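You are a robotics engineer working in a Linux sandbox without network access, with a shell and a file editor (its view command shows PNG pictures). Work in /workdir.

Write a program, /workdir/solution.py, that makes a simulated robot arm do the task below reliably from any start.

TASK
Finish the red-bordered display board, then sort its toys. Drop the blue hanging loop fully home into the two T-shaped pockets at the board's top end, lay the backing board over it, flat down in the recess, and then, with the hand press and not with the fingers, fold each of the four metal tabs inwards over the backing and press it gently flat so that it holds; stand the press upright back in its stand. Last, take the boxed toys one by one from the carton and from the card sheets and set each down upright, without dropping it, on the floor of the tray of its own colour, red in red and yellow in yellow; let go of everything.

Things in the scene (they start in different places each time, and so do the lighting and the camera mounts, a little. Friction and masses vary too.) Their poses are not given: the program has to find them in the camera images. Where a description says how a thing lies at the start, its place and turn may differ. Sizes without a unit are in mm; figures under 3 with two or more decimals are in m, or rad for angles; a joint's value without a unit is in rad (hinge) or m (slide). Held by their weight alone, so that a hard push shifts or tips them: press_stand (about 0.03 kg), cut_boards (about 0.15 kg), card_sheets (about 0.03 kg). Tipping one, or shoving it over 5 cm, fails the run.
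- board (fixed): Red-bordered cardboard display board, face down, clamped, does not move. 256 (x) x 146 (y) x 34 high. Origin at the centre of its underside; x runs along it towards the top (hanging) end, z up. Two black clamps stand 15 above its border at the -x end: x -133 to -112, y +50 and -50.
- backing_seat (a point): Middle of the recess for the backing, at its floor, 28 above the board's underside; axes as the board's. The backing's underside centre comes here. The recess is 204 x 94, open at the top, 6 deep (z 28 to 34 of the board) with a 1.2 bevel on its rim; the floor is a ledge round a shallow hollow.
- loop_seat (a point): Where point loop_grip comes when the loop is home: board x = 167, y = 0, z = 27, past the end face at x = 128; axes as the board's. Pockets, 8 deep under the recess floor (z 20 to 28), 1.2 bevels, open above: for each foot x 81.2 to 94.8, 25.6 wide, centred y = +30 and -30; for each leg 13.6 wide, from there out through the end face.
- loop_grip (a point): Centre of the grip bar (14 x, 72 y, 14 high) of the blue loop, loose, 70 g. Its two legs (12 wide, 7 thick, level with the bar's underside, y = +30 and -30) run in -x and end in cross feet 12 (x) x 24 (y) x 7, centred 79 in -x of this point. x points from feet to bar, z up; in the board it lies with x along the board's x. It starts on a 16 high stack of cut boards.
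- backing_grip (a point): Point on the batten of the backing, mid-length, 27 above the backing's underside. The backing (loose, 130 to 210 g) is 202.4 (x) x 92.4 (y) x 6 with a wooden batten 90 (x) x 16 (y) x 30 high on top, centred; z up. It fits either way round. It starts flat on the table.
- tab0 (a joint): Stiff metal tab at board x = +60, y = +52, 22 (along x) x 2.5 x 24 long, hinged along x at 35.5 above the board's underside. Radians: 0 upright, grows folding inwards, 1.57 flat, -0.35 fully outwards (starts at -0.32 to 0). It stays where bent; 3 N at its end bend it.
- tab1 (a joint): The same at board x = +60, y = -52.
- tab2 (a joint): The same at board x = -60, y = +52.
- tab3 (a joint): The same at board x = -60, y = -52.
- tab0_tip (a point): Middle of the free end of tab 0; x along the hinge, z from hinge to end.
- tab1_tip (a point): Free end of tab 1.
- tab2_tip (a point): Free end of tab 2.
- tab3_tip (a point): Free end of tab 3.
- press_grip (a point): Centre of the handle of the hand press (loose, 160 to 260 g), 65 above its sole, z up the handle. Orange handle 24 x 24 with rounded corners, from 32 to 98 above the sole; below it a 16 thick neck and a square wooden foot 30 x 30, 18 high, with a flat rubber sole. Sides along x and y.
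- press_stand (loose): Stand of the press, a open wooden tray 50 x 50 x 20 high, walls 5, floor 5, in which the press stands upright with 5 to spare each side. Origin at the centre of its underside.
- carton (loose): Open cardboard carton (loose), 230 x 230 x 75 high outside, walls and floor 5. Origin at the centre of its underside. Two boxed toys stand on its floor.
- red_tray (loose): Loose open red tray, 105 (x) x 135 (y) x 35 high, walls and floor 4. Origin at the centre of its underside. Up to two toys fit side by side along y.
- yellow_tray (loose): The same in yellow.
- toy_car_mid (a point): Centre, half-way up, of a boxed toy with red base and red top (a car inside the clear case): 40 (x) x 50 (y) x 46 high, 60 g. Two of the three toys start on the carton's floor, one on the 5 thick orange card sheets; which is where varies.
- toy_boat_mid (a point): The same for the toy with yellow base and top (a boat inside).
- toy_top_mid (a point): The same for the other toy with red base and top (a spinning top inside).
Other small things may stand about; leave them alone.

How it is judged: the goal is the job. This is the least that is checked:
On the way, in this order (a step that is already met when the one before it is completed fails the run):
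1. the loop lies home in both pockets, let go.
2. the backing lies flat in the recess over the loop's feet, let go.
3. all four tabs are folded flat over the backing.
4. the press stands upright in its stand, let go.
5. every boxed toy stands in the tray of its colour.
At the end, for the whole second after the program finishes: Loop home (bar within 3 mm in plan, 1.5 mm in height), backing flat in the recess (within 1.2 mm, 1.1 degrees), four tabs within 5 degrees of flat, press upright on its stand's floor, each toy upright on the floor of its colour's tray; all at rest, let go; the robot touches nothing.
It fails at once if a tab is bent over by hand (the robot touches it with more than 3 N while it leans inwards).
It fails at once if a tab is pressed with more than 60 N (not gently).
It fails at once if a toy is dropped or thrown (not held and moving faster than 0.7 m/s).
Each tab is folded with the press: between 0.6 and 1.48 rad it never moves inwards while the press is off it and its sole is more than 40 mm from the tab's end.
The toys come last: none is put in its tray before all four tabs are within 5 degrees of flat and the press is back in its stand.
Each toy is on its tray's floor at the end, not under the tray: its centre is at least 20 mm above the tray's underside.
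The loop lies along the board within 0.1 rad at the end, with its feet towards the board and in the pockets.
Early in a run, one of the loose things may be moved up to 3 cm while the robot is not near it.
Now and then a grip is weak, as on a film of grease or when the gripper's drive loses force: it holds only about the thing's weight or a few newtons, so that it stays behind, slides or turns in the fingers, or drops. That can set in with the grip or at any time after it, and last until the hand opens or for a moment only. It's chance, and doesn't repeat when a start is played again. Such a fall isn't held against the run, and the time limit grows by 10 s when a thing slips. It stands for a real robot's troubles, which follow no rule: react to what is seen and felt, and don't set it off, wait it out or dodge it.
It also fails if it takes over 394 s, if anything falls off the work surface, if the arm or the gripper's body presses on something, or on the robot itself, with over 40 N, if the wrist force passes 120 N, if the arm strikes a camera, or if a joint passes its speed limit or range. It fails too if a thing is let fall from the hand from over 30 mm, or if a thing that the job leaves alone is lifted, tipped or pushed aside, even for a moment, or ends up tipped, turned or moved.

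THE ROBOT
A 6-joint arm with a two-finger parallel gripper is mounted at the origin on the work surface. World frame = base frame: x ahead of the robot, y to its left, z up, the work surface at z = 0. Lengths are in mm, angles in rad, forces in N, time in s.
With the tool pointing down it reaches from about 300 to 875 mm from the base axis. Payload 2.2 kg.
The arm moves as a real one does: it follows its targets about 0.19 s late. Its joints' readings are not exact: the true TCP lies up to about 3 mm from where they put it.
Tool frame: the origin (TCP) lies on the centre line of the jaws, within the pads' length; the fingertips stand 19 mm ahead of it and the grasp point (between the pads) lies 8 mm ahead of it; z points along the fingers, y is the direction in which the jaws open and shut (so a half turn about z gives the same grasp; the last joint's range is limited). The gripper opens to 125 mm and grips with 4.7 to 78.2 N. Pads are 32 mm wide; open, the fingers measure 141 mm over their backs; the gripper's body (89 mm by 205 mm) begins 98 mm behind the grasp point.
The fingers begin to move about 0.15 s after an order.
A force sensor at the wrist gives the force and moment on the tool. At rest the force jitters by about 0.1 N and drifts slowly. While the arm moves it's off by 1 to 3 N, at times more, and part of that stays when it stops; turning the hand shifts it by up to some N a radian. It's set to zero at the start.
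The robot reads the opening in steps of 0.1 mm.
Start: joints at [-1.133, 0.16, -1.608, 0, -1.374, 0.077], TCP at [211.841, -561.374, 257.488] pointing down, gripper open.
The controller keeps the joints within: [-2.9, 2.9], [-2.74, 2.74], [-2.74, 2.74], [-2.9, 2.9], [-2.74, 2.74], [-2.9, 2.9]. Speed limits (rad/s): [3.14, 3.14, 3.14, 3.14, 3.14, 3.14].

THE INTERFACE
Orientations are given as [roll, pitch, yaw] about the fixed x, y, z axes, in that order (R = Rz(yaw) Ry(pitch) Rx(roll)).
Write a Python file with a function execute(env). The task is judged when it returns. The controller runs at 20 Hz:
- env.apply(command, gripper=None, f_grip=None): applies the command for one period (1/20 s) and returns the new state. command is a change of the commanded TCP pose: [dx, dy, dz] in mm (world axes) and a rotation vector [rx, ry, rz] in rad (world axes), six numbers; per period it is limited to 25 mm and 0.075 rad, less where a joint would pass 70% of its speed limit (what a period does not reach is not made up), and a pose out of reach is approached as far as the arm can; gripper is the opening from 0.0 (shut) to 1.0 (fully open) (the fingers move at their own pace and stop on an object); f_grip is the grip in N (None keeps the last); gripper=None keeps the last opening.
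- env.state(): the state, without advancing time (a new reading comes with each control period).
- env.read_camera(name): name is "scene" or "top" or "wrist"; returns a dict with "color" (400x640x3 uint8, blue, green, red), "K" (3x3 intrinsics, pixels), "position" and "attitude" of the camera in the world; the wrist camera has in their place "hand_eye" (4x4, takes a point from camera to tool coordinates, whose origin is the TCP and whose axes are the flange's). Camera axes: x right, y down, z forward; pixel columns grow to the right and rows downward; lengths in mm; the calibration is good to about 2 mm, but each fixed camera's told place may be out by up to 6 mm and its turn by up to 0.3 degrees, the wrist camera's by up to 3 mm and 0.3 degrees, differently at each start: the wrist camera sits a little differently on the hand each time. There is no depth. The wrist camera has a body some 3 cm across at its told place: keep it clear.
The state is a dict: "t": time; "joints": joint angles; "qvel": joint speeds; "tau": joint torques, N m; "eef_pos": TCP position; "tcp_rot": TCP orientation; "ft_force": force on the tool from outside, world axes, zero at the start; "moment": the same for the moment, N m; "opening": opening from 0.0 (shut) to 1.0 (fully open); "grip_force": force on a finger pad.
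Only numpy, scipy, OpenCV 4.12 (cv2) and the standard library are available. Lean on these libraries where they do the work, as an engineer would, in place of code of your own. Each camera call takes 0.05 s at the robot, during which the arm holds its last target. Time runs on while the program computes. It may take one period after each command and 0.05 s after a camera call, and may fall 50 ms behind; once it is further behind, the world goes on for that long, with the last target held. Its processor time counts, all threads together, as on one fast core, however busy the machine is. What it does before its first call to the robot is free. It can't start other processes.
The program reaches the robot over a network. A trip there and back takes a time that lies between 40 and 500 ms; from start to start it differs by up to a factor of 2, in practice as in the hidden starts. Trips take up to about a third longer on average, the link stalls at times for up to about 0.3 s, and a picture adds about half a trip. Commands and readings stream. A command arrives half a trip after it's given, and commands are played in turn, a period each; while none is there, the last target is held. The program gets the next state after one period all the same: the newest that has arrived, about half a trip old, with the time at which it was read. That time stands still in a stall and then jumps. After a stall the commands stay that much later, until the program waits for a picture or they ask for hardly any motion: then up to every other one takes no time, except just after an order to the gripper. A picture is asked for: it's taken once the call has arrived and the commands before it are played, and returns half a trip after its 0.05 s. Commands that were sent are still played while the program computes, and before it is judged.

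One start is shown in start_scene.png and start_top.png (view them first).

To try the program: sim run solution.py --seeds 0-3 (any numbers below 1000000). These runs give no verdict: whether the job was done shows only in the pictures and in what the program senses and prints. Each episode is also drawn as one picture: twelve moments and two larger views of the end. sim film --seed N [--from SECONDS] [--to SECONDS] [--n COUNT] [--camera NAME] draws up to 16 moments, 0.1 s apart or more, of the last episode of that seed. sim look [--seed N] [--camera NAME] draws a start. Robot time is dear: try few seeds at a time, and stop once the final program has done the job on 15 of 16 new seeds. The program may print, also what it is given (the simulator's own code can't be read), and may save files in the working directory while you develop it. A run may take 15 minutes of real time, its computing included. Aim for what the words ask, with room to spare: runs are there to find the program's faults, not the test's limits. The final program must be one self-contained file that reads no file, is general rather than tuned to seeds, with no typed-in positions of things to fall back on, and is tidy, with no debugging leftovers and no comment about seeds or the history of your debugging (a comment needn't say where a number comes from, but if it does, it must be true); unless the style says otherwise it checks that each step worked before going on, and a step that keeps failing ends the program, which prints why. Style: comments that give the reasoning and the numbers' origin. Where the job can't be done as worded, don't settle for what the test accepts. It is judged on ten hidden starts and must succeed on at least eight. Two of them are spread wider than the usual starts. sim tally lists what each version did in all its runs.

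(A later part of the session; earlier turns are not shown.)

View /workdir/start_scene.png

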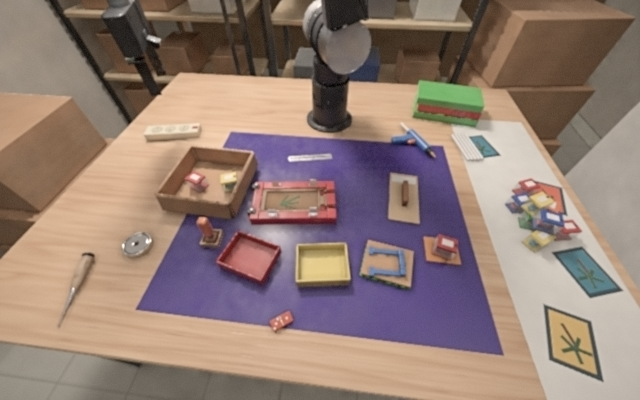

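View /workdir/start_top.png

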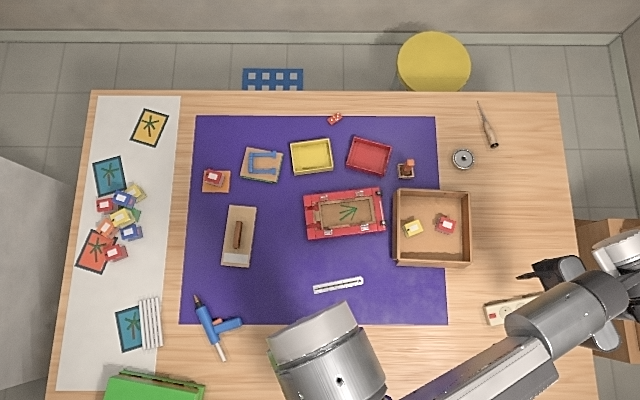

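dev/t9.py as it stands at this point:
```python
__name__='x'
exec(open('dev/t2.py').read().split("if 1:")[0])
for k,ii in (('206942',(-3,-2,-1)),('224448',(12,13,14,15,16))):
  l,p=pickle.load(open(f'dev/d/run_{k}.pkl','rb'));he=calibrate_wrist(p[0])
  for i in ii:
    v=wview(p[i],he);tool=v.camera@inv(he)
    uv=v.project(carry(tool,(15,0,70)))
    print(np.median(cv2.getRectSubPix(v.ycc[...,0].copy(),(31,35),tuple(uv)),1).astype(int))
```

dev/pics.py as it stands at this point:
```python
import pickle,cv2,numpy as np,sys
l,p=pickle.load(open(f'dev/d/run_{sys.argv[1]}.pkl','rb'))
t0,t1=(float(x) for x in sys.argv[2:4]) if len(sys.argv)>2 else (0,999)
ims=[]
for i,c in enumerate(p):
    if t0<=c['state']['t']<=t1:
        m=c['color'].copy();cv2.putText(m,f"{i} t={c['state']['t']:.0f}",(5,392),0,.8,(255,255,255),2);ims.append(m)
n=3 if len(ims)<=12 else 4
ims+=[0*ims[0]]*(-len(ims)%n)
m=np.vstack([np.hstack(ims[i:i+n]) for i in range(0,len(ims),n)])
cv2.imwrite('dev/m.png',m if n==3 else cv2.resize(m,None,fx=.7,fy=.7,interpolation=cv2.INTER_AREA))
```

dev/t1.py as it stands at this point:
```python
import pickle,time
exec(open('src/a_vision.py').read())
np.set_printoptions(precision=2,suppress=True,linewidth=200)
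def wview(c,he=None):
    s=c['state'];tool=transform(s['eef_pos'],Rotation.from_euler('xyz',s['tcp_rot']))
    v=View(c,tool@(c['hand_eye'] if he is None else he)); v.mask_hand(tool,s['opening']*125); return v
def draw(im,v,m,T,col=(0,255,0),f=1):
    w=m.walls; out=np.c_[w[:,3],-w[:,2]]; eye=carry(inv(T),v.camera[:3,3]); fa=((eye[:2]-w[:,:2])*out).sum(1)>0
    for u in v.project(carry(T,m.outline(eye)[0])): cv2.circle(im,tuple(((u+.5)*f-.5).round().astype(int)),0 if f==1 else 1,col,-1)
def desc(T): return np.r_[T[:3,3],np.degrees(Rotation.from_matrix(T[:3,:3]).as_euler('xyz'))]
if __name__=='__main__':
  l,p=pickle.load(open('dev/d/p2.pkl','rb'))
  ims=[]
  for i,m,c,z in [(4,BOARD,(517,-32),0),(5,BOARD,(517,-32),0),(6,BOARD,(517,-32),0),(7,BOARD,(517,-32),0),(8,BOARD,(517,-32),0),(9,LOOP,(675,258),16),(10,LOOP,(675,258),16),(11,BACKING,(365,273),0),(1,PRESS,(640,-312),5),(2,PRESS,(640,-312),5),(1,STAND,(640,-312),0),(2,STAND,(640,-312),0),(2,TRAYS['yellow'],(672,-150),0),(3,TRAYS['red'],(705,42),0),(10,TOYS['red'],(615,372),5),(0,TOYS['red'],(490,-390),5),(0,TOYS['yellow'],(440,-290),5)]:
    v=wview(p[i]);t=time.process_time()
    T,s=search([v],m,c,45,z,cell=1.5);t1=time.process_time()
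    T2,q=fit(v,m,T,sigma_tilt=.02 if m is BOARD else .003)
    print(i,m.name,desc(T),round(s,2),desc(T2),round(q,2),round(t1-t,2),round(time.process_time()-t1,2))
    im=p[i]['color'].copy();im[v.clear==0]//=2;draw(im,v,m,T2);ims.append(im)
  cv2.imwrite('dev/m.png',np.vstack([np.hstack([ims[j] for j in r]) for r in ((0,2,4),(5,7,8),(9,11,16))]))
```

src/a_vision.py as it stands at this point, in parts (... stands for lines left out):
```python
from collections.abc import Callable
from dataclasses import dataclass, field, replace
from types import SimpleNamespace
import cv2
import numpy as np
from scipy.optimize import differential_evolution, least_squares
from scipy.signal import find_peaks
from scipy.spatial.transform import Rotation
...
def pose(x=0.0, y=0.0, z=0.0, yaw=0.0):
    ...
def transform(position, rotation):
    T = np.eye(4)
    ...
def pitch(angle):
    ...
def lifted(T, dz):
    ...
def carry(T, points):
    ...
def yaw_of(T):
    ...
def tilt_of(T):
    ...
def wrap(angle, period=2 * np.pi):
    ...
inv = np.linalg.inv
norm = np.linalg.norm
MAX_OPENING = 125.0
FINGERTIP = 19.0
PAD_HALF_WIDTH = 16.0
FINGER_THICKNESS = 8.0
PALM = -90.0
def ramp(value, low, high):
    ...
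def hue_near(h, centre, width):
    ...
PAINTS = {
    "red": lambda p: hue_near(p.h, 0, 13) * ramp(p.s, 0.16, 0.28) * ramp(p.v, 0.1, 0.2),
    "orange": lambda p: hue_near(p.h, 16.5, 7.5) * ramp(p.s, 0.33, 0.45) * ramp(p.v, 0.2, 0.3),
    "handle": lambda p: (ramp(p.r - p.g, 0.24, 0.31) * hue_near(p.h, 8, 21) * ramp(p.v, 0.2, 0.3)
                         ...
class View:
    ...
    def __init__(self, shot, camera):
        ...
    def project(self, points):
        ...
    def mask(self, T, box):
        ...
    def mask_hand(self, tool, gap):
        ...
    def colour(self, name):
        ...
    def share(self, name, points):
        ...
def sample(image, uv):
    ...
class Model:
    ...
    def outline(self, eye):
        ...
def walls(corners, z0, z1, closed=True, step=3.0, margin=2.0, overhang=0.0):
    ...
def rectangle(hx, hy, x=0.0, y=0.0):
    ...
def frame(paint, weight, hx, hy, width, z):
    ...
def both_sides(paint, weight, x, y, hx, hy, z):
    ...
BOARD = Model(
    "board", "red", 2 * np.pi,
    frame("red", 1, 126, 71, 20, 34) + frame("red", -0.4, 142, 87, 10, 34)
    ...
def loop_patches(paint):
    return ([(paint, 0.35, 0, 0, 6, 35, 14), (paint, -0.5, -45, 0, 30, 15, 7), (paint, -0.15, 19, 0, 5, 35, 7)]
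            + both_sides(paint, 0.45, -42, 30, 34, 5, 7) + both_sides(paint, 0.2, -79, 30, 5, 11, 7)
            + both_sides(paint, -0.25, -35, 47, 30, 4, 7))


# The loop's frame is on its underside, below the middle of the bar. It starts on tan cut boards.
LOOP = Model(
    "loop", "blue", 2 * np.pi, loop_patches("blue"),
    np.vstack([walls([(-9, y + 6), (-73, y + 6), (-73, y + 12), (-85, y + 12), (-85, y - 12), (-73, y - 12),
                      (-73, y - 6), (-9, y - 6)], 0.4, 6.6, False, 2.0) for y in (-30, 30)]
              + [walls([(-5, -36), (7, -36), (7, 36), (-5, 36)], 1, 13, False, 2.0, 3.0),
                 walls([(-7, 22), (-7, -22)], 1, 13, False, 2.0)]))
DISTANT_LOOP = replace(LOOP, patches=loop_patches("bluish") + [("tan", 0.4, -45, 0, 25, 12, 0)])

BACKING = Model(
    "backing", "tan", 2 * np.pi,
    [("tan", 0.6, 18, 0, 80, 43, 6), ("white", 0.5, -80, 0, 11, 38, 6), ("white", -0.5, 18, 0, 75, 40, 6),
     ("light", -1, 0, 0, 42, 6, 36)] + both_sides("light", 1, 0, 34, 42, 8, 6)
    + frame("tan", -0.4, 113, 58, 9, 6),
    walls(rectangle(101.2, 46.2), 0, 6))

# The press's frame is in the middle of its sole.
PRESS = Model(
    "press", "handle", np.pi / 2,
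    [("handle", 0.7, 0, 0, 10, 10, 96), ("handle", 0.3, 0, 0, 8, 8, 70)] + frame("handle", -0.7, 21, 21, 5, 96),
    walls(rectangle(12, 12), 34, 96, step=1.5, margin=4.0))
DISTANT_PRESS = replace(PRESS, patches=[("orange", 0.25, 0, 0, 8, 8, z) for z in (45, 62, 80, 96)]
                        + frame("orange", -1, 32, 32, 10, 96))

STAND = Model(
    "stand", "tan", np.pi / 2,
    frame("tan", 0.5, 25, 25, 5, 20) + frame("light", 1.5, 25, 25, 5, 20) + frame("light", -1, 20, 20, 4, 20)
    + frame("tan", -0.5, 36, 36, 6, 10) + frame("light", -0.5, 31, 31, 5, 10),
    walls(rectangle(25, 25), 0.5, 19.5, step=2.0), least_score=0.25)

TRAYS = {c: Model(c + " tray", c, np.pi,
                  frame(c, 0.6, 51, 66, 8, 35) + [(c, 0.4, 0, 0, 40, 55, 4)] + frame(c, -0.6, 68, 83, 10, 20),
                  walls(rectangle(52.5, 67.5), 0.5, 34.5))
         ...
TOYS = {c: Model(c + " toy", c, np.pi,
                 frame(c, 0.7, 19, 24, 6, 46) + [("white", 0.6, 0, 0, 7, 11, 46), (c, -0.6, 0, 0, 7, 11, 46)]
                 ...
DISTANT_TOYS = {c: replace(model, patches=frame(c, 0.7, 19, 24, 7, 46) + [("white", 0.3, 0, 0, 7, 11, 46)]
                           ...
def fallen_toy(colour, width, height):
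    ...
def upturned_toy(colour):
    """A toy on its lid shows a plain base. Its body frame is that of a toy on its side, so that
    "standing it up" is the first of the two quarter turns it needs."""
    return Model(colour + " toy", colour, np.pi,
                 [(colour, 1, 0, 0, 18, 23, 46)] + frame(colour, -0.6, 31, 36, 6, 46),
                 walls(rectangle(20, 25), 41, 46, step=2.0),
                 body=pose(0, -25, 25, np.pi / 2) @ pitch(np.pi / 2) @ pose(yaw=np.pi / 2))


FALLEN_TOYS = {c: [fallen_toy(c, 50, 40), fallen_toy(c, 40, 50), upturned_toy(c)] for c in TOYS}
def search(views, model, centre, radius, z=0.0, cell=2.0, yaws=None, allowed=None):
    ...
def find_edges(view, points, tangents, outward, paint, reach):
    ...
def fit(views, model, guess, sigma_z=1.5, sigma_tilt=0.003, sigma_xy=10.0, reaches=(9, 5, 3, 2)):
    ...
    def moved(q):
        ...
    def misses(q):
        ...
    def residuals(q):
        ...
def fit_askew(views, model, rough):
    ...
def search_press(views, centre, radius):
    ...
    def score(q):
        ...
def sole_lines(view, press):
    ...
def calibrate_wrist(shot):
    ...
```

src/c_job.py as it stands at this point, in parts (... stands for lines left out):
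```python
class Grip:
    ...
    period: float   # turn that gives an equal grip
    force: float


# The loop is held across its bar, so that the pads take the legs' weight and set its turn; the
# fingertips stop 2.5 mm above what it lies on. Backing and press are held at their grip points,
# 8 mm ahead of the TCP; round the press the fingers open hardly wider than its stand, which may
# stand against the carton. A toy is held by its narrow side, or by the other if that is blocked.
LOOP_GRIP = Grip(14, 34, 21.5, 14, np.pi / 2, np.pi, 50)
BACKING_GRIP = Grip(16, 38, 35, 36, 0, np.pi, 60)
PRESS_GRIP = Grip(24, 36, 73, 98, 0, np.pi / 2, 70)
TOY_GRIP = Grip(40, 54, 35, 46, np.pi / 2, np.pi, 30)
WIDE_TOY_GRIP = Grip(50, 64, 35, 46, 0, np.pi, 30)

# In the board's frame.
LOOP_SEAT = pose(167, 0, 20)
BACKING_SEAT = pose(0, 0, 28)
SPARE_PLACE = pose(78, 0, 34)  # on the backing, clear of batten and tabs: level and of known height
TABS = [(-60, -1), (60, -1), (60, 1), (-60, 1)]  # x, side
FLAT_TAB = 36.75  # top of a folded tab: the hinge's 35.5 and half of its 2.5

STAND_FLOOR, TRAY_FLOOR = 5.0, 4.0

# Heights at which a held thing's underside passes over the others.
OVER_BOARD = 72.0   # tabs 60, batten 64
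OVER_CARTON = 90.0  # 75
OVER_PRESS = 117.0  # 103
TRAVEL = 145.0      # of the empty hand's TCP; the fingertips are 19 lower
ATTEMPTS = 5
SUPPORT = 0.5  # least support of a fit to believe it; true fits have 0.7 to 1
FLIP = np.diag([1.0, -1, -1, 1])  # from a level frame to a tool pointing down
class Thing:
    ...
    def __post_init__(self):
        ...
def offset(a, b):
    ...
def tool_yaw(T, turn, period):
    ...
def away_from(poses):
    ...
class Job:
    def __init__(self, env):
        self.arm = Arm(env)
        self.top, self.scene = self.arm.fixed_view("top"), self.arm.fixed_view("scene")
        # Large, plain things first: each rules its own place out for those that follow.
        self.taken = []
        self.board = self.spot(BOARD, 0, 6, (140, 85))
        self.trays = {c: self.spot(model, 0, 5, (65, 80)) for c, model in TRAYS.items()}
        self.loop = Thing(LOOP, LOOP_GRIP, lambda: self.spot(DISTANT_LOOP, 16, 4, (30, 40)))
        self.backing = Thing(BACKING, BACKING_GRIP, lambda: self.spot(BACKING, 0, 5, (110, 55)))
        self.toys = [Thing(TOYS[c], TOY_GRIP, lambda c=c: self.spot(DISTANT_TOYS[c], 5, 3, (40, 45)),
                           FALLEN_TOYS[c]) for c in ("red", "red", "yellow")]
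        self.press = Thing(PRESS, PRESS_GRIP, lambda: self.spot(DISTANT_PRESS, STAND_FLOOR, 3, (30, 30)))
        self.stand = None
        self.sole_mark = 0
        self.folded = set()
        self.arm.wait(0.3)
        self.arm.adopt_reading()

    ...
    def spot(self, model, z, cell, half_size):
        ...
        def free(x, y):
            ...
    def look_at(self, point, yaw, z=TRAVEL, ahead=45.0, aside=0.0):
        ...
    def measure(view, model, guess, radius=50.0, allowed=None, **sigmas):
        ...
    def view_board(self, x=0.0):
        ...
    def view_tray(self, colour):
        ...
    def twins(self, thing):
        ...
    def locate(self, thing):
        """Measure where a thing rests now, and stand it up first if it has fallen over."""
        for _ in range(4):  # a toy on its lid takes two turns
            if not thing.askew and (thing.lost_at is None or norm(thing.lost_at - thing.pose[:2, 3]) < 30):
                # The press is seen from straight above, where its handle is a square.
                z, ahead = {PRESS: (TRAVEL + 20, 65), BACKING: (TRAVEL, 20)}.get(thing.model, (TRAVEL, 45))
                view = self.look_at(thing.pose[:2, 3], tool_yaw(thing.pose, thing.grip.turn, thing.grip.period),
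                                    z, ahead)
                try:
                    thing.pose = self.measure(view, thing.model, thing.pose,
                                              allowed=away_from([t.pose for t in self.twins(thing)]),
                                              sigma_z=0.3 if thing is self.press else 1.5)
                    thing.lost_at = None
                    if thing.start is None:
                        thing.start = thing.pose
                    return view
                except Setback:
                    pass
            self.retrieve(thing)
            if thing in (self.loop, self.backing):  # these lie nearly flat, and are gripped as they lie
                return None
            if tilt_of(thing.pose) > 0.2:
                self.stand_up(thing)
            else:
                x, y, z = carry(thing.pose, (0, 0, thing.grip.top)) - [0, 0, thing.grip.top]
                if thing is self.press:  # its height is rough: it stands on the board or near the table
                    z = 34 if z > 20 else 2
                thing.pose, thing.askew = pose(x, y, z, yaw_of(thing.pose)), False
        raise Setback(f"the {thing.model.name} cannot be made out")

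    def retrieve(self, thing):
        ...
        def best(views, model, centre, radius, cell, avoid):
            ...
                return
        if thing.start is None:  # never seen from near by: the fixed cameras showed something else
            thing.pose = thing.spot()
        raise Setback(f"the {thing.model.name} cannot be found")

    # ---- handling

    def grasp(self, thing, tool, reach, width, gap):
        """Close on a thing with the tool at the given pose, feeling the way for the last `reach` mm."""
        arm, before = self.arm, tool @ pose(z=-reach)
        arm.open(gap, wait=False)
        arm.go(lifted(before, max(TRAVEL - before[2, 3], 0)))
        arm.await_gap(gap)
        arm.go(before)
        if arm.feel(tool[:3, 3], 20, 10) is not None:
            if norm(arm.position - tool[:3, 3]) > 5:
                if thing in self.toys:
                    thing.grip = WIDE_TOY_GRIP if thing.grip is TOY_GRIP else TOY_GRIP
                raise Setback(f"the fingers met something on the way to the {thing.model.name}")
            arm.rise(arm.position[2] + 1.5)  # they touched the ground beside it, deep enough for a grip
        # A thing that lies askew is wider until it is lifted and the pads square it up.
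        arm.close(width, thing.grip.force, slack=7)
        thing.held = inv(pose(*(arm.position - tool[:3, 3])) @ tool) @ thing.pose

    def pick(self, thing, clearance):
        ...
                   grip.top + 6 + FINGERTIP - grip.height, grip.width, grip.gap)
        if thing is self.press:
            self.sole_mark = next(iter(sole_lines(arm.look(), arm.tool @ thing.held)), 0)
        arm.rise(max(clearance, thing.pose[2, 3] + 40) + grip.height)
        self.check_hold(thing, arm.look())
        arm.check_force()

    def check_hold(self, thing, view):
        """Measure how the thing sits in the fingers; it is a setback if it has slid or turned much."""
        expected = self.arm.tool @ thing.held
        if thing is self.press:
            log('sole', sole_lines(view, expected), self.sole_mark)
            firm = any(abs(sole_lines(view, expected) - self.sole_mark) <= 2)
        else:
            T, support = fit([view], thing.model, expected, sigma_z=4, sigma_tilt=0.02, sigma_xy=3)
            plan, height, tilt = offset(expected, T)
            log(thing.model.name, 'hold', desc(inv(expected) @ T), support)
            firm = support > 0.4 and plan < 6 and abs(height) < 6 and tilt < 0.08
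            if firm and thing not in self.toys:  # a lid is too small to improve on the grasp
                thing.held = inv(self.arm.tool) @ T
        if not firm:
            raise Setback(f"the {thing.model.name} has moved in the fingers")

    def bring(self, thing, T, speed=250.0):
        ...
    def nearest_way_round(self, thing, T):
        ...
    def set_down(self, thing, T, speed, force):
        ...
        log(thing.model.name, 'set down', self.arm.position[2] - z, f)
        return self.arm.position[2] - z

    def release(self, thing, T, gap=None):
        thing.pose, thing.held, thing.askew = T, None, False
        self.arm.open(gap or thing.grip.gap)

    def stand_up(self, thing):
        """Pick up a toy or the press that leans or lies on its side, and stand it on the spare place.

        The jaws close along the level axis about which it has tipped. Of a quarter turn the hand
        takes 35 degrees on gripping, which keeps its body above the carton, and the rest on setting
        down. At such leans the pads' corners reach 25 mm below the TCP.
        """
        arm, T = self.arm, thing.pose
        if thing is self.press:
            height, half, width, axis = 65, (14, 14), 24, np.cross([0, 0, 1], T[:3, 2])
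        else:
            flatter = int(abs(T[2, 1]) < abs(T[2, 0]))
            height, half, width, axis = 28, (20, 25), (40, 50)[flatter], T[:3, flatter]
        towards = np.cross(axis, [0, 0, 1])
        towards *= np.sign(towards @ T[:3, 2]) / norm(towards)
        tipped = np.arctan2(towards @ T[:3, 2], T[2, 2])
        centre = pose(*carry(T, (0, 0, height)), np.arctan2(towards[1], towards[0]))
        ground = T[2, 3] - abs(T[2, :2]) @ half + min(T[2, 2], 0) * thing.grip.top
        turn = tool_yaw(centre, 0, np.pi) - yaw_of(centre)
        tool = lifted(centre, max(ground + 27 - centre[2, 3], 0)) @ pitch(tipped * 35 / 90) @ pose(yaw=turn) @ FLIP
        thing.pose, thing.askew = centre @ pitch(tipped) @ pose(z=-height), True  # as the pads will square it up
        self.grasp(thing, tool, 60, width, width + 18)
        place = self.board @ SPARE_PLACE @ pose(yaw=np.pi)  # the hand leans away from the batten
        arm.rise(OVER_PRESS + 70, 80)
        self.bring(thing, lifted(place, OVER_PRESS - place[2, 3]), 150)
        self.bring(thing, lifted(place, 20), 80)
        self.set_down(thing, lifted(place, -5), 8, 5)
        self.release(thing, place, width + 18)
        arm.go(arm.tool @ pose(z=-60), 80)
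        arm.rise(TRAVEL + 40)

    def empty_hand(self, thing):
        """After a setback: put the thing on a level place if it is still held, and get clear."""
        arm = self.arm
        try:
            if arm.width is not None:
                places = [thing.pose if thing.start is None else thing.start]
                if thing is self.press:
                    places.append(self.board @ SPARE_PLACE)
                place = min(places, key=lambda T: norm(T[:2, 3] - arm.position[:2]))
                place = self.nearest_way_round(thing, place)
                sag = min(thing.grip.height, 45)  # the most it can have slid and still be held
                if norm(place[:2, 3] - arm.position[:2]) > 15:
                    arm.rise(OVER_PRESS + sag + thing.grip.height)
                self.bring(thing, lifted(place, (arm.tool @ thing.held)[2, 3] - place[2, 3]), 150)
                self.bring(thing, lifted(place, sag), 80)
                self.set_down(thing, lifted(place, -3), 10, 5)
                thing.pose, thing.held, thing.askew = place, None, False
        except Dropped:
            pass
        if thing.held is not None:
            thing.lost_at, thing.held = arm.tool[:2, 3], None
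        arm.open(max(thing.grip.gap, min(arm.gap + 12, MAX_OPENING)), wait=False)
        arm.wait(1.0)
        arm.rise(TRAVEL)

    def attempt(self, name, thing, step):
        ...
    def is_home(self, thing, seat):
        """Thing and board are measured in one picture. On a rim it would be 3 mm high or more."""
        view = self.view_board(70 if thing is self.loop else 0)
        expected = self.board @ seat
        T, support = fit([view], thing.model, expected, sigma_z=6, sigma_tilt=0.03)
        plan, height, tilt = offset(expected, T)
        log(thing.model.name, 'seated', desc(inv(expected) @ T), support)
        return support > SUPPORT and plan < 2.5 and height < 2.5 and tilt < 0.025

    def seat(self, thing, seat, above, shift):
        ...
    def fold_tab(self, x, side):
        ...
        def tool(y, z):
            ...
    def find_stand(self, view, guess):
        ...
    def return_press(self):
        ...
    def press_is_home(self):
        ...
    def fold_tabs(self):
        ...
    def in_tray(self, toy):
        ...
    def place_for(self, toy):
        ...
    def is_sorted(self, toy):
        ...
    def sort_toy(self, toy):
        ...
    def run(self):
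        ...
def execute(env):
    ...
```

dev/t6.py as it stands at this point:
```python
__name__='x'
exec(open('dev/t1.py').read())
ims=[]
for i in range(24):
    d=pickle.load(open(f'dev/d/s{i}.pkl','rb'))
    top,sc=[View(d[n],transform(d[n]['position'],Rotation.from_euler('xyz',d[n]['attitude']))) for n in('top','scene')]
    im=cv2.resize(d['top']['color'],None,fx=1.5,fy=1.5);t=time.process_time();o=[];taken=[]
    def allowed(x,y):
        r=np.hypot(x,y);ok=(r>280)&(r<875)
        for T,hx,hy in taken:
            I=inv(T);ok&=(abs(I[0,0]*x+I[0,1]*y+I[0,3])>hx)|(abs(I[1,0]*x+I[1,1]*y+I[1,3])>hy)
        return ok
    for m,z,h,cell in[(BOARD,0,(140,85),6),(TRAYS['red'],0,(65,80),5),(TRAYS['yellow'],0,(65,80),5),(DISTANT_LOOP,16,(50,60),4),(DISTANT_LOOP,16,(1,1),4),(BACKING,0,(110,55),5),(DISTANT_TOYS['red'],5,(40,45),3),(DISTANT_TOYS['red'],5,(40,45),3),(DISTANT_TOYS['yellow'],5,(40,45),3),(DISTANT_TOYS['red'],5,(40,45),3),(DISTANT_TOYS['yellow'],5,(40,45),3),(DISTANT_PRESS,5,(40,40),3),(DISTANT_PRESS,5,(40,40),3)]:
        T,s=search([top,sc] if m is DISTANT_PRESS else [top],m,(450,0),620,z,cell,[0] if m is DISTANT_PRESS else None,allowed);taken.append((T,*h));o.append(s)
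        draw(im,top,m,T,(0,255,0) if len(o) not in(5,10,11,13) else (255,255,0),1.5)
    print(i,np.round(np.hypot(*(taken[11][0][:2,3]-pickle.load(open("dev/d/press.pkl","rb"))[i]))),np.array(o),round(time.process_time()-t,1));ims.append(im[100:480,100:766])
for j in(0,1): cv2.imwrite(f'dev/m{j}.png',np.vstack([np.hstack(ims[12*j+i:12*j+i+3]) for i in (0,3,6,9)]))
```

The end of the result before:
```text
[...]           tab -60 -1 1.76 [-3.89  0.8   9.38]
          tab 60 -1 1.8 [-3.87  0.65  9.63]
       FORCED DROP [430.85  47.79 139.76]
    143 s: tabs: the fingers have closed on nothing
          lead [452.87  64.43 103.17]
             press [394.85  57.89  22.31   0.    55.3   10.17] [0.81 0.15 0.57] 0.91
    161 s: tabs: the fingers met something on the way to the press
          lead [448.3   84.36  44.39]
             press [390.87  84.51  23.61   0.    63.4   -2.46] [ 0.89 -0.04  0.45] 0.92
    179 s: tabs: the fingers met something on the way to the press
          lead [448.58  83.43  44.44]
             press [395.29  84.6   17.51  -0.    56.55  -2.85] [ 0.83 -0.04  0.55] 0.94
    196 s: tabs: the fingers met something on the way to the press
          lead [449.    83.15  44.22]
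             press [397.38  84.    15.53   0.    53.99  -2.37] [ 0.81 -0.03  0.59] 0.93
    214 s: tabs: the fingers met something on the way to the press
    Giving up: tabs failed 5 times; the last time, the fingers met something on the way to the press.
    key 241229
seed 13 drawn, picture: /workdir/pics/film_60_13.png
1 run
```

```bash
cd /workdir; cp dev/d/run_207998.pkl dev/d/drop4.pkl; cp dev/d/run_241229.pkl dev/d/drop13.pkl; python3 - <<'E'
import pickle,cv2,numpy as np
np.set_printoptions(precision=1,suppress=True)
ims=[]
for f,ts,tt in(('drop4',(64,67.5,97,104,229,232,251,266),((236,241.5),(256,260.5),(382,386.5))),('drop13',(149,152,154,172),((157,161.5),(175,179)))):
  l,p=pickle.load(open(f'dev/d/{f}.pkl','rb'))
  for t in ts:
    c=min(p,key=lambda c:abs(c['state']['t']-t));m=c['color'].copy();cv2.putText(m,f"t={c['state']['t']:.0f}",(5,392),0,.8,(255,255,255),2);ims.append(m)
  for a,b in tt:
    for c,g,s in l[::8]:
      if a<s['t']<b: print(round(s['t'],1),s['eef_pos'],s['ft_force'],s['moment'],round(s['opening']*125,1))
    print()
  print([(round(s['t']),round(np.linalg.norm(s['ft_force']))) for c,g,s in l[::3] if np.linalg.norm(s['ft_force'])>35])
cv2.imwrite('dev/m.png',np.vstack([np.hstack(ims[i:i+3]) for i in range(0,len(ims),3)]))
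E
grep -B3 -A1 "moved in" dev/out_4.txt dev/out_6.txt
```

View /workdir/dev/m.png

```text
236.2 [ 530.  -280.2  189.9] [ 2.5 -0.8  0.1] [ 0.  -0.1  0. ] 125.0
236.6 [ 531.9 -278.4  187.7] [ 3.  -0.9  0.6] [-0.1 -0.1  0. ] 97.3
237.0 [ 546.  -245.2  165.1] [ 0.4  1.2 -0.3] [0.1 0.5 0. ] 68.1
237.4 [ 555.2 -219.5  145.2] [ 0.6 -1.4  0.8] [0.1 0.8 0. ] 68.0
237.8 [ 557.7 -217.    99.4] [ 0.1 -0.3  0.2] [0.1 0.9 0. ] 68.0
238.2 [ 565.7 -221.6   83.8] [-14.3   8.9  39.7] [-0.1 -2.   0.6] 68.0
238.6 [ 566.  -221.7   83.7] [-15.1   9.2  40.8] [-0.2 -2.   0.6] 68.0
239.0 [ 566.  -221.7   83.7] [-15.    9.3  41. ] [-0.2 -2.   0.6] 68.0
239.4 [ 566.  -221.7   83.7] [-15.1   9.1  40.7] [-0.2 -1.9  0.6] 68.0
239.8 [ 566.  -221.7   83.7] [-15.1   9.1  41. ] [-0.2 -2.   0.6] 68.0
240.2 [ 566.  -221.7   83.7] [-15.2   9.2  41. ] [-0.2 -2.   0.6] 68.0
240.6 [ 566.  -221.7   83.7] [-15.2   9.1  41.1] [-0.2 -2.   0.6] 68.0
241.0 [ 570.  -223.9   83.3] [-19.2  11.   50.2] [-0.4 -2.6  0.6] 68.0
241.4 [ 578.8 -228.5   82.4] [-25.6  14.5  66.4] [-0.8 -4.1  0.8] 67.9

256.2 [ 572.3 -227.6  149.2] [ 1.9 -1.  -0.6] [-0.   0.8  0. ] 68.0
256.6 [ 577.2 -225.7  129.6] [ 2.2 -0.7  1.1] [-0.   0.8  0. ] 68.0
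257.0 [ 581.1 -227.6   86.8] [-11.9   7.3  38.7] [ 0.5 -2.3  0.9] 68.0
257.4 [ 584.2 -229.2   86. ] [-18.8   9.6  49.6] [ 0.5 -2.5  1. ] 67.9
257.8 [ 584.2 -229.2   86. ] [-18.8   9.5  49.4] [ 0.5 -2.5  1. ] 67.9
258.2 [ 584.2 -229.3   86. ] [-18.8   9.4  49.6] [ 0.5 -2.5  1. ] 67.9
258.6 [ 584.2 -229.3   86. ] [-18.8   9.5  49.6] [ 0.5 -2.5  1. ] 67.9
259.0 [ 584.2 -229.3   86. ] [-18.9   9.6  49.6] [ 0.6 -2.5  1. ] 67.9
259.4 [ 584.2 -229.3   86. ] [-18.9   9.5  49.6] [ 0.5 -2.5  1. ] 67.9
259.8 [ 584.7 -229.4   85.9] [-23.2  11.2  55.1] [ 0.7 -2.5  1.1] 67.9
260.2 [ 592.8 -233.4   85.1] [-26.   14.1  69.2] [ 0.5 -4.3  1.2] 67.9

382.0 [497.6  51.8 144.3] [ 1.9 -1.9 -0.5] [0. 0. 0.] 95.1
382.4 [533.7  46.4 144.3] [ 2.6 -2.  -0.4] [-0.  -0.2  0. ] 54.0
382.8 [541.8  45.8 140.2] [ 3.9 -1.5  0.9] [-0.  -0.1  0. ] 54.0
383.2 [539.4  45.2 105.6] [ 1.7 -1.5 -0.6] [ 0.  -0.1  0. ] 54.0
383.6 [540.5  45.4 104. ] [ 2.7 -1.1  0.2] [-0.  -0.1  0. ] 54.0
384.0 [540.3  45.4 103.6] [ 2.6 -1.1 -0. ] [ 0.  -0.1  0. ] 54.0
384.4 [540.2  45.4  97.4] [ 2.3 -1.1  0.1] [-0.  -0.1  0. ] 54.0
384.8 [540.3  45.4  89.7] [ 2.5 -1.8  0.4] [-0.  -0.1  0. ] 54.0
385.2 [540.3  45.4  82.4] [ 0.9 -0.5  5.2] [-0.1  0.3 -0. ] 54.0
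385.6 [540.7  45.3  81.6] [-10.3   2.7  43.9] [-0.6  3.4 -0.4] 54.0
386.0 [540.5  45.3  82.2] [-2.3 -0.1 14.5] [-0.2  1.2 -0.1] 54.0
386.4 [541.2  49.4  82.7] [ 0.3 11.3 12.8] [ 2.8  0.6 -0.1] 65.8

[(238, 41), (238, 43), (238, 44), (238, 44), (239, 45), (239, 44), (239, 45), (239, 44), (239, 45), (239, 44), (240, 45), (240, 44), (240, 45), (240, 45), (240, 44), (240, 45), (240, 45), (241, 45), (241, 48), (241, 50), (241, 57), (241, 64), (241, 70), (242, 71), (257, 39), (257, 51), (257, 54), (257, 54), (258, 54), (258, 54), (258, 54), (258, 54), (258, 54), (258, 54), (258, 54), (259, 54), (259, 54), (259, 54), (259, 54), (259, 54), (259, 54), (260, 54), (260, 54), (260, 61), (260, 64), (260, 71), (260, 77), (260, 77), (261, 65), (315, 42), (316, 54), (316, 55), (316, 55), (316, 56), (316, 56), (316, 55), (316, 56), (317, 55), (317, 56), (317, 55), (317, 55), (317, 55), (317, 56), (317, 56), (318, 56), (318, 55), (318, 55), (318, 55), (318, 66), (318, 63), (319, 70), (319, 72), (319, 47), (386, 35), (386, 49), (386, 45)]
157.0 [465.4  63.6 144.6] [ 3.4 -1.9 -0.4] [ 0.2 -0.6  0.1] 42.0
157.4 [470.1  70.8 125.8] [ 2.5 -3.2  0.4] [ 0.2 -0.6  0.1] 42.0
157.8 [469.4  71.2 115.7] [ 2.8 -2.2  0.2] [ 0.2 -0.5  0.1] 42.0
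158.2 [469.1  71.3 115.1] [ 2.6 -2.2  0.3] [ 0.2 -0.5  0.1] 42.0
158.6 [468.5  71.1 113.3] [ 2.7 -2.2  0.6] [ 0.1 -0.5  0.1] 42.0
159.0 [465.6  70.6 106.2] [ 2.7 -2.5  0.6] [ 0.2 -0.5  0.1] 42.0
159.4 [462.8  70.1  98.9] [ 2.8 -2.6  0.5] [ 0.1 -0.5  0.1] 42.0
159.8 [460.   69.6  91.6] [ 2.7 -2.3  0.1] [ 0.2 -0.5  0.1] 42.0
160.2 [457.2  69.1  84.3] [ 2.6 -2.4  0.4] [ 0.2 -0.5  0.1] 42.0
160.6 [455.1  68.6  78.6] [ 4.  -1.  11.2] [0.  0.1 0. ] 42.0
161.0 [450.4  68.9  76.9] [-0.3  3.3 35.3] [ 0.   3.3 -0.5] 41.9
161.4 [450.7  69.   77.6] [-1.2 -0.6 12.1] [ 0.3  1.4 -0.3] 42.3

175.4 [473.   79.5 137.3] [ 2.1 -2.6  0.8] [ 0.  -0.5  0.1] 42.0
175.7 [473.4  80.8 110.5] [ 2.  -3.   0.3] [ 0.  -0.7  0. ] 42.0
176.2 [474.1  81.  107.4] [ 2.5 -2.1  0.2] [ 0.  -0.6  0.1] 42.0
176.6 [473.9  81.  107.2] [ 2.4 -2.3  0.1] [ 0.  -0.6  0.1] 42.0
177.0 [472.5  80.9 104. ] [ 2.8 -2.9  0.4] [ 0.  -0.6  0.1] 42.0
177.4 [469.3  81.2  97. ] [ 2.1 -2.2  0.1] [ 0.  -0.6  0.1] 42.0
177.8 [466.   81.3  89.9] [ 2.4 -2.4  0.7] [ 0.  -0.6  0.1] 42.0
178.2 [462.8  81.4  82.7] [ 2.5 -2.1 -0.1] [ 0.  -0.6  0. ] 42.0
178.6 [460.2  81.6  76.8] [ 3.5 -1.8  6.7] [-0.  -0.2  0.1] 42.0
179.0 [459.7  81.6  75.6] [ 7.6 -0.6 33.3] [-0.3  1.6 -0. ] 42.0

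[(161, 38), (179, 41), (196, 39), (197, 41), (214, 38), (214, 40)]
dev/out_4.txt-          press measure [ 651.67 -256.1     4.99    0.     -0.     84.71] 0.92 0.73
dev/out_4.txt-          stand measure [ 646.51 -256.35   -0.01   -0.      0.     -2.76] 0.77 1.0
dev/out_4.txt-          sole [] 0
dev/out_4.txt:    68 s: tabs: the press has moved in the fingers
dev/out_4.txt-          press set down 3.03 [-1.18  0.91  5.35]
--
dev/out_6.txt-          sole [4] 2
dev/out_6.txt-          tab -60 1 -1.23 [-0.32  0.63 10.91]
dev/out_6.txt-          sole [5] 2
dev/out_6.txt:    125 s: tabs: the press has moved in the fingers
dev/out_6.txt-          press set down 0.21 [-0.39  0.76  5.14]
```

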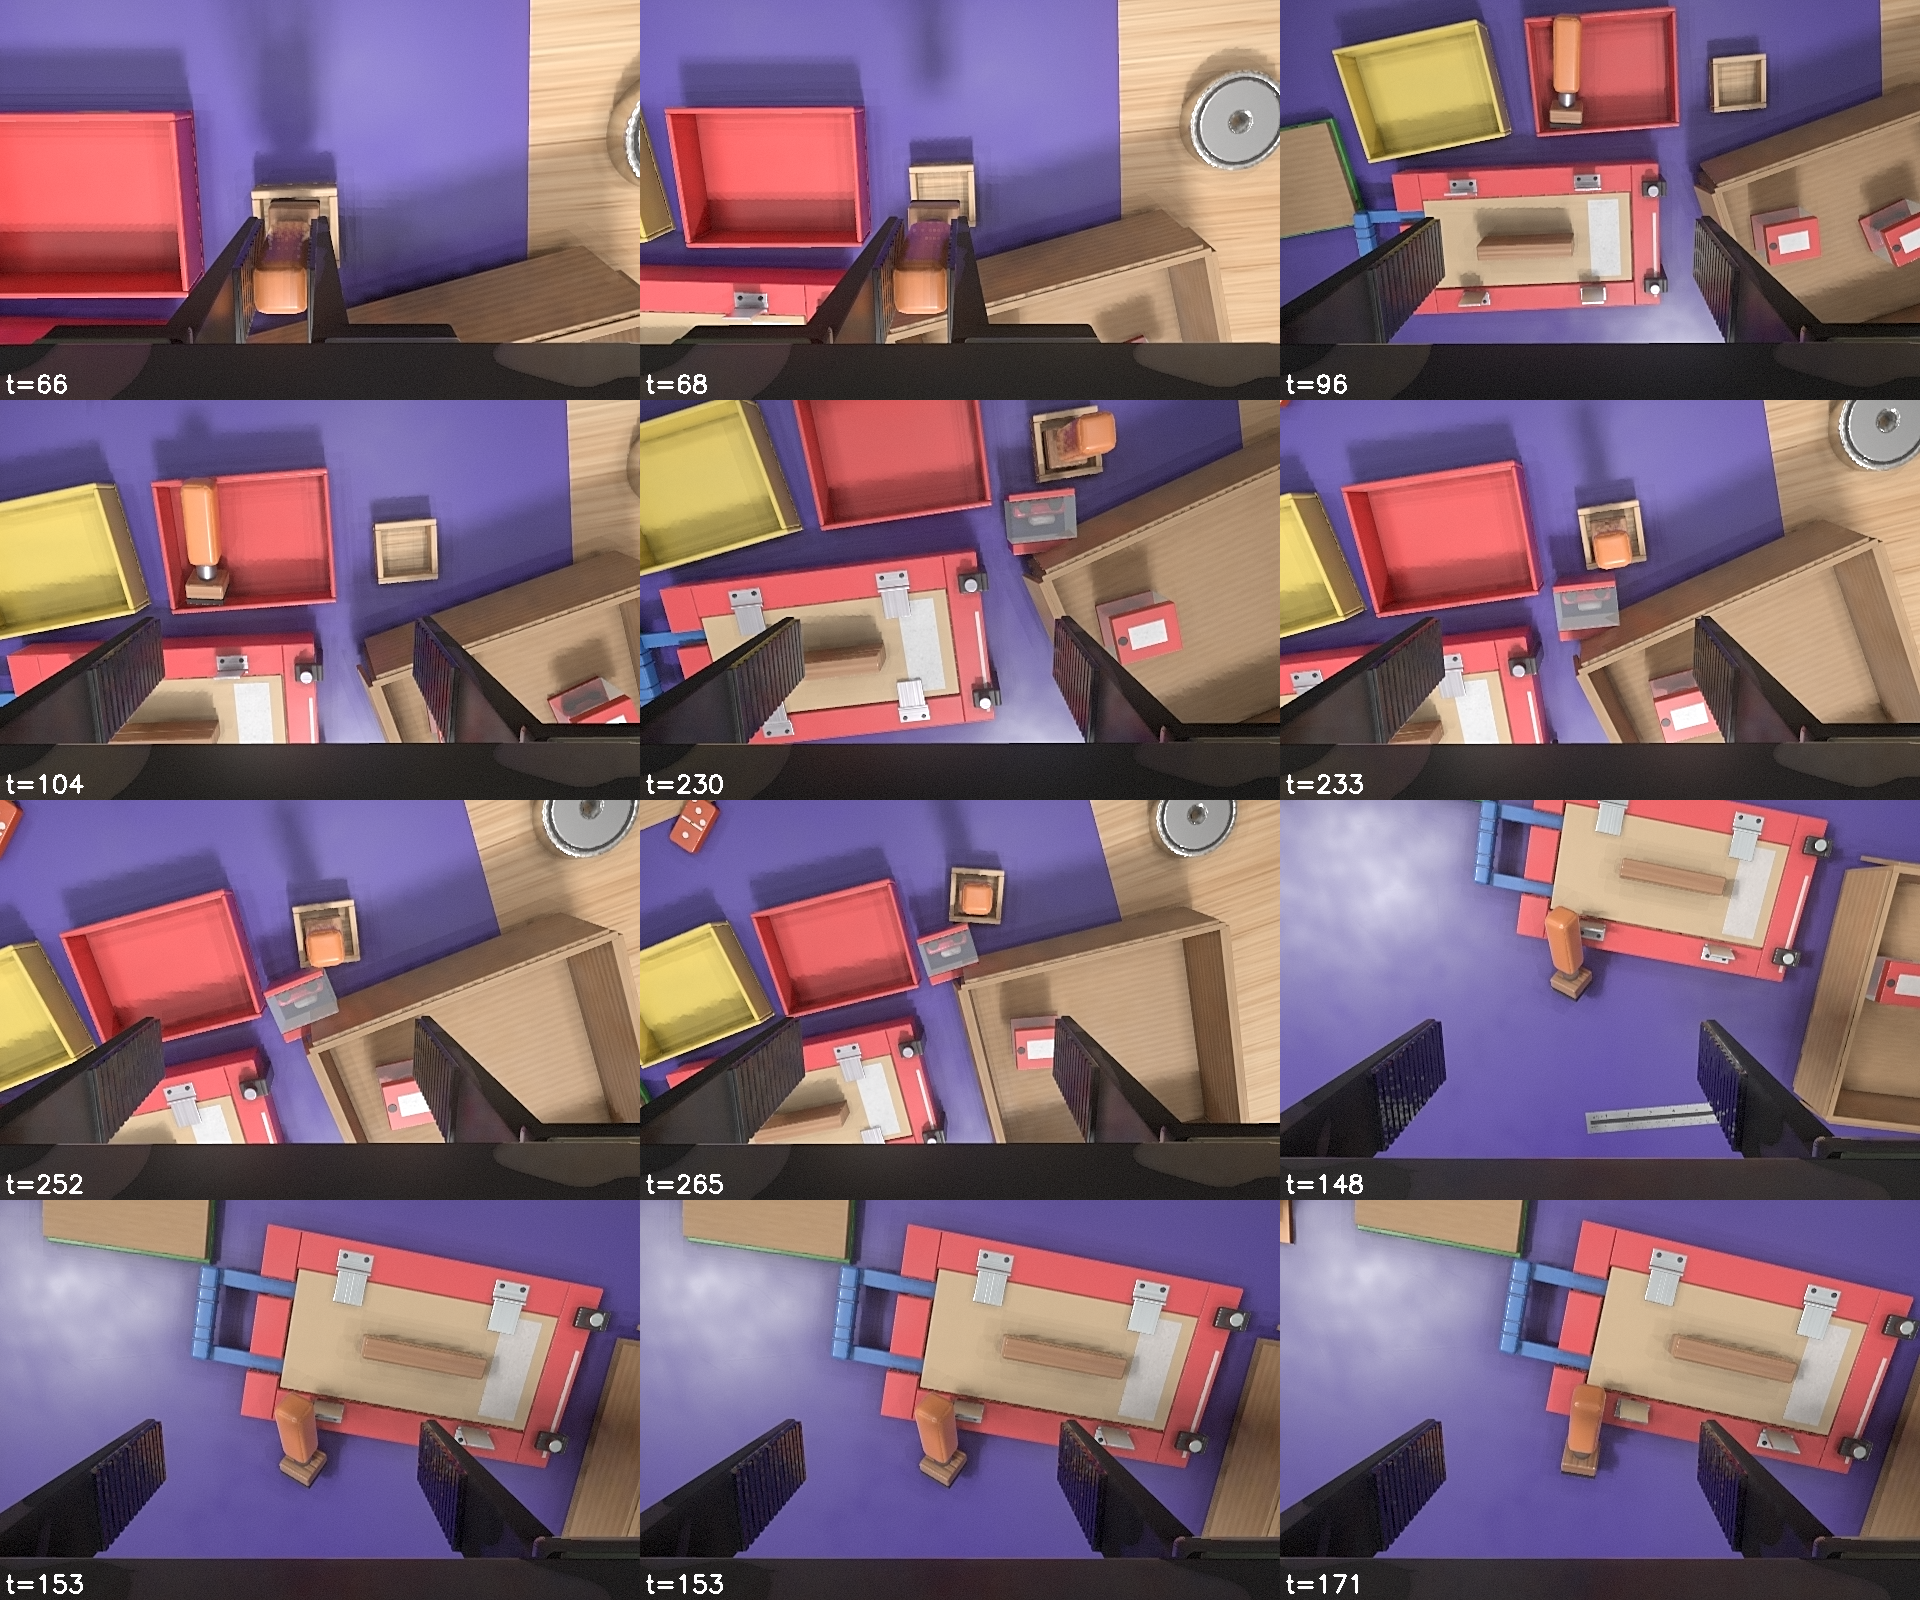

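```bash
cd /workdir; python3 - <<'E'
s=open('src/a_vision.py').read()
s=s.replace('''    + frame("tan", -0.4, 113, 58, 9, 6),''','''    + frame("tan", -0.4, 113, 58, 9, 6) + [("orange", 0.3, 0, 0, 40, 5, 36)]
    + both_sides("white", -0.3, -80, 62, 11, 8, 6) + [("white", -0.3, -116, 0, 8, 38, 6)],''')
a=s.index('    """A toy on its lid');b=s.index('    return Model(colour + " toy", colour, np.pi,')
s=s[:a]+'    """A toy on its lid shows a plain base."""\n'+s[b:]
s=s.replace("step=2.0),\n                 body=pose(0, -25, 25, np.pi / 2) @ pitch(np.pi / 2) @ pose(yaw=np.pi / 2))","step=2.0), body=pose(z=46) @ pitch(np.pi))")
open('src/a_vision.py','w').write(s)

s=open('src/c_job.py').read()
s=s.replace("SPARE_PLACE = pose(78, 0, 34)","SPARE_PLACE = pose(88, 0, 34)")
s=s.replace('''        self.folded = set()
''','''        self.folded = set()
        self.bumps = []  # points at which the fingers have met something
''')
a=s.index("    def grasp(");b=s.index("    def check_hold")
s=s[:a]+'''    def crowding(self, thing, tool, gap):
        """How many points on top of the known things the open fingers would come down on."""
        boxes = [(self.board, rectangle(128 - d, 73 - d), 34) for d in (0, 10, 20, 30)]
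        boxes += [(self.board, rectangle(45, 6), 64)]
        boxes += [(self.board, rectangle(10, 8, -122, y), 49) for y in (-50, 50)]
        boxes += [(self.board, rectangle(11, 5, x, 56 * side), 60) for x, side in TABS if (x, side) not in self.folded]
        boxes += [(tray, rectangle(50.5, 65.5), 35) for tray in self.trays.values()]
        boxes += [(toy.pose, rectangle(20, 25), 46) for toy in self.toys if toy is not thing]
        if thing is not self.press:
            boxes.append((self.press.pose, rectangle(14, 14), 98))
        points = [carry(T, walls(corners, z, z, margin=0)[:, [0, 1, 5]]) for T, corners, z in boxes]
        x, y, z = carry(inv(tool), np.vstack(points + self.bumps * 20)).T
        return np.sum((abs(x) < PAD_HALF_WIDTH + 2) & (z < FINGERTIP + 1)
                      & (abs(y) > gap / 2 - 2) & (abs(y) < gap / 2 + FINGER_THICKNESS + 2))

    def grasp(self, thing, tool, width, gap):
        """Close on a thing with the tool at the given pose, feeling the way from above the carton."""
        arm = self.arm
        top = max(carry(thing.pose, (0, 0, thing.grip.top))[2], 75) + 8
        before = lifted(tool, max(top + FINGERTIP - tool[2, 3], 45))
        arm.open(gap, wait=False)
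        arm.go(lifted(before, max(TRAVEL - before[2, 3], 0)))
        arm.await_gap(gap)
        arm.go(before)
        if arm.feel(tool[:3, 3], 20, 10) is not None:
            if arm.position[2] - tool[2, 3] > 5:
                self.bumps += [carry(arm.tool, [(0, s * (gap / 2 + 4), FINGERTIP - 2) for s in (-1, 1)])]
                raise Setback(f"the fingers met something on the way to the {thing.model.name}")
            arm.rise(arm.position[2] + 1.5)  # they touched the ground beside it, deep enough for a grip
        self.bumps = []
        # A thing that lies askew is wider until it is lifted and the pads square it up.
        arm.close(width, thing.grip.force, slack=8)
        thing.held = inv(pose(*(arm.position - tool[:3, 3])) @ tool) @ thing.pose

    def pick(self, thing, clearance):
        """Grip a thing where it was last measured and lift its underside to clearance."""
        def tool_for(grip):
            turn = tool_yaw(thing.pose, grip.turn, grip.period) - yaw_of(thing.pose)
            return thing.pose @ pose(z=grip.height, yaw=turn) @ FLIP

        arm = self.arm
        if thing in self.toys:
            thing.grip = min(TOY_GRIPS, key=lambda grip: self.crowding(thing, tool_for(grip), grip.gap))
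        if thing is self.press:  # it is square, so its x may as well be the tool's
            thing.pose = lifted(tool_for(thing.grip) @ FLIP, -thing.grip.height)
        self.grasp(thing, tool_for(thing.grip), thing.grip.width, thing.grip.gap)
        if thing is self.press:
            self.sole_mark = next(iter(sole_lines(arm.look(), arm.tool @ thing.held)), None)
        arm.rise(max(clearance, thing.pose[2, 3] + 40) + thing.grip.height)
        self.check_hold(thing, arm.look())
        arm.check_force()

'''+s[b:]
s=s.replace('''TOY_GRIP = Grip(40, 54, 35, 46, np.pi / 2, np.pi, 30)
WIDE_TOY_GRIP = Grip(50, 64, 35, 46, 0, np.pi, 30)''','''TOY_GRIPS = [Grip(40, 54, 35, 46, np.pi / 2, np.pi, 30), Grip(50, 64, 35, 46, 0, np.pi, 30),
             Grip(40, 46, 35, 46, np.pi / 2, np.pi, 30), Grip(50, 56, 35, 46, 0, np.pi, 30)]''').replace("TOYS[c], TOY_GRIP,","TOYS[c], TOY_GRIPS[0],")
s=s.replace("A toy is held by its narrow side, or by the other if that is blocked.","A toy is held by its narrow side; where that is blocked, by the other\n# side or with the fingers less open.")
s=s.replace('''            firm = any(abs(sole_lines(view, expected) - self.sole_mark) <= 2)
''','''            # In deep shadow the line does not show; the touch on each tab is then the only check.
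            firm = self.sole_mark is None or any(abs(sole_lines(view, expected) - self.sole_mark) <= 2)
''')
a=s.index("    def stand_up");b=s.index("    def empty_hand")
s=s[:a]+'''    def tip(self, thing):
        """Take a toy or the press that leans or lies to the spare place, turning it towards upright.

        Among other things only a hand that points straight down has room, and it can turn the thing
        by 55 degrees at most, else its body would come too low. So one that lies flat is first just
        fetched. On the spare place the hand then grips it leaning by 35 degrees and sets it down
        leaning 55 the other way, the pads' corners reaching 25 mm below the TCP either time.
        """
        arm, T, place = self.arm, thing.pose, self.board @ SPARE_PLACE
        size = np.array([28, 28, 98.0] if thing is self.press else [40, 50, 46.0])
        fetched = not thing.askew
        if thing is self.press:  # it has no preferred side: take its y to be level
            T = pose(*T[:3, 3], np.arctan2(T[1, 2], T[0, 2])) @ pitch(tilt_of(T))
            ways = [(1, height, 24, 42) for height in (65, 85, 45)]
        else:
            axes = [k for k in range(2 if fetched else 3) if abs(T[2, k]) < 0.2 + abs(T[2, :3]).min()]
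            ways = [(k, 28 if fetched else 23, size[k], size[k] + room) for room in (16, 8) for k in axes]

        def plan(k, height, width, gap):
            """Poses for jaws that close along the thing's axis k, at the given height up it."""
            jaws = T[:3, k] * [1, 1, 0]
            centre = pose(*carry(T, (0, 0, height)), np.arctan2(jaws[1], jaws[0]) - np.pi / 2)
            squared = Rotation.align_vectors([jaws], [T[:3, k]])[0] * Rotation.from_matrix(T[:3, :3])
            local = inv(centre) @ transform(centre[:3, 3], squared) @ pose(z=-height)
            x, _, z = local[:3, 0 if k == 2 else 2]
            angle = np.arctan2(x, z)  # by which it has tipped about the jaws' axis
            if fetched:
                angle = np.clip(angle, -np.pi / 2, np.pi / 2)
                tool = lifted(centre, place[2, 3] + 27 - centre[2, 3]) @ pitch(np.sign(angle) * np.radians(35))
            else:
                angle = angle if abs(angle) < np.radians(55) and k != 2 else wrap(angle, np.pi / 2)
                tool = lifted(centre, 10)
            return tool @ FLIP, centre @ local, pitch(-angle) @ local, width, gap

        tool, thing.pose, turned, width, gap = min((plan(*way) for way in ways),
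                                                   key=lambda p: self.crowding(thing, p[0], p[4]))
        # If it is to lie on its side, its top points away from the batten, and its base clears it.
        if abs(turned[2, 2]) < 0.5:
            turned = pose(yaw=-np.arctan2(turned[1, 2], turned[0, 2])) @ turned
        middle, half = carry(turned, (0, 0, size[2] / 2)), abs(turned[:3, :3]) @ size / 2
        target = place @ pose(max(half[0] - 35, 0), 0, half[2]) @ pose(*-middle) @ turned

        def winding(tool):
            return max(abs(wrap(yaw_of(P) - azimuth(P))) for P in (tool, target @ inv(thing.pose) @ tool))

        thing.askew = True
        self.grasp(thing, min((tool, tool @ pose(yaw=np.pi)), key=winding), width, gap)
        arm.rise(OVER_PRESS + 70, 80)
        self.bring(thing, lifted(target, OVER_PRESS - place[2, 3]), 150)
        self.bring(thing, lifted(target, 35), 80)
        self.set_down(thing, lifted(target, -8), 12, 5)
        self.release(thing, target, gap)
        arm.go(arm.tool @ pose(z=-60), 80)
        arm.rise(TRAVEL + 30)

'''+s[b:]
s=s.replace('''            if tilt_of(thing.pose) > 0.2:
                self.stand_up(thing)
            else:''','''            if tilt_of(thing.pose) > 0.2:
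                while tilt_of(thing.pose) > 0.2:  # three times at most: fetching and two quarter turns
                    self.tip(thing)
            else:''').replace("        for _ in range(4):  # a toy on its lid takes two turns\n","        for _ in range(3):\n")
s=s.replace("plan < 2.5 and height < 2.5 and tilt < 0.025","plan < 2.5 and height < 3 and tilt < (0.05 if thing is self.loop else 0.025)")
s=s.replace('"""Thing and board are measured in one picture. On a rim it would be 3 mm high or more."""','''"""Thing and board are measured in one picture.

        Caught on a rim, the loop would be 8 mm high or slant by 0.1 rad, the backing 6 mm or 0.03 rad.
        """''')
open('src/c_job.py','w').write(s)
s=open('dev/t6.py').read().replace("(BACKING,0,(110,55),5)","(BACKING,0,(110,55),5),(BACKING,0,(1,1),5)").replace("taken[11]","taken[12]");open('dev/t6.py','w').write(s)
E
python3 dev/t6.py | awk '{print $1,$2,$8,$9}' | tr '\n' ';'
cat > dev/t9.py <<'E'
__name__='x'
exec(open('dev/t2.py').read().split("if 1:")[0])
l,p=pickle.load(open(f'dev/d/drop4.pkl','rb'));he=calibrate_wrist(p[0])
for c in p:
  if abs(c['state']['opening']*125-23.5)<1:
    v=wview(c,he);tool=v.camera@inv(he)
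    uv=v.project(carry(tool,(15,0,71)))
    print(round(c['state']['t']),np.median(cv2.getRectSubPix(v.ycc[...,0].copy(),(31,25),tuple(uv)),1).astype(int),sole_lines(v,tool@inv(pose(z=73)@np.diag([1.,-1,-1,1]))))
E
python3 dev/t9.py
```

```text
0 2.0 1.22 0.71;1 2.0 1.32 0.58;2 7.0 1.23 0.64;3 6.0 1.16 0.67;4 5.0 1.18 0.72;5 3.0 0.87 0.64;6 8.0 1.23 0.67;7 6.0 1.24 0.72;8 6.0 1.18 0.7;9 8.0 1.28 0.61;10 9.0 1.23 0.58;11 12.0 1.19 0.73;12 4.0 1.18 0.75;13 4.0 0.71 0.64;14 3.0 1.22 0.71;15 6.0 1.18 0.79;16 5.0 1.1 0.69;17 16.0 1.12 0.68;18 2.0 1.18 0.69;19 5.0 1.13 0.68;20 6.0 1.27 0.61;21 5.0 1.18 0.65;22 5.0 1.26 0.73;23 9.0 1.24 0.65;66 [ 68  69  71  75  75  74  80  89 105 126 139 154 156 157 157 153 142 117  76  68  27  52  95  94  88] []
68 [218 222 215 204 204 197 179 183 202 196 194 203 201 194 187 183 189 193 202 185  20  47  90 100 100] []
86 [ 94 111 142 145 166 169 176 176 176 168  67  23  33  35  64 106  93  86  82  80  89 115 129 121 117] [2]
89 [191 181 191 206 197 195 204 204 197 190 196 205 178  15  61 117 111 108  99  92  90 111 124 119 113] [2]
134 [113 113 110 110 110 108 106 103 101  96  97  99  97  71  28  51  89  92  93  93  91  74  90  94  95] [3]
136 [180 181 180 180 180 181 180 179 178 179 181 186 188 145  20  68 126 119 112 100  86  76  89  96  93] [3]
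139 [ 64  65  64  66  67  67  67  66  67  68  69  71  67  57  38  68 107 108 101 109 127 124 146 152 146] [3]
151 [ 53  52  55  57  58  56  57  60  59  61  62  61  59  49  37  64 101 102  96  99 113 111 132 137 134] [3]
163 [104 104 105 106 104 106 106 107 107 106 108 111 110  79  27  62 104 104  98 106 124 119 141 145 140] [3]
175 [ 97  98  97 100  96  98 101 100 102 102 103 105 101  67  30  60  99  98  92 101 119 118 139 142 137] [3]
188 [ 59  62  71  70  73  72  69  68  68  67  69  69  65  51  39  85 132 125 120 110  99  89 111 110 103] [3]
```

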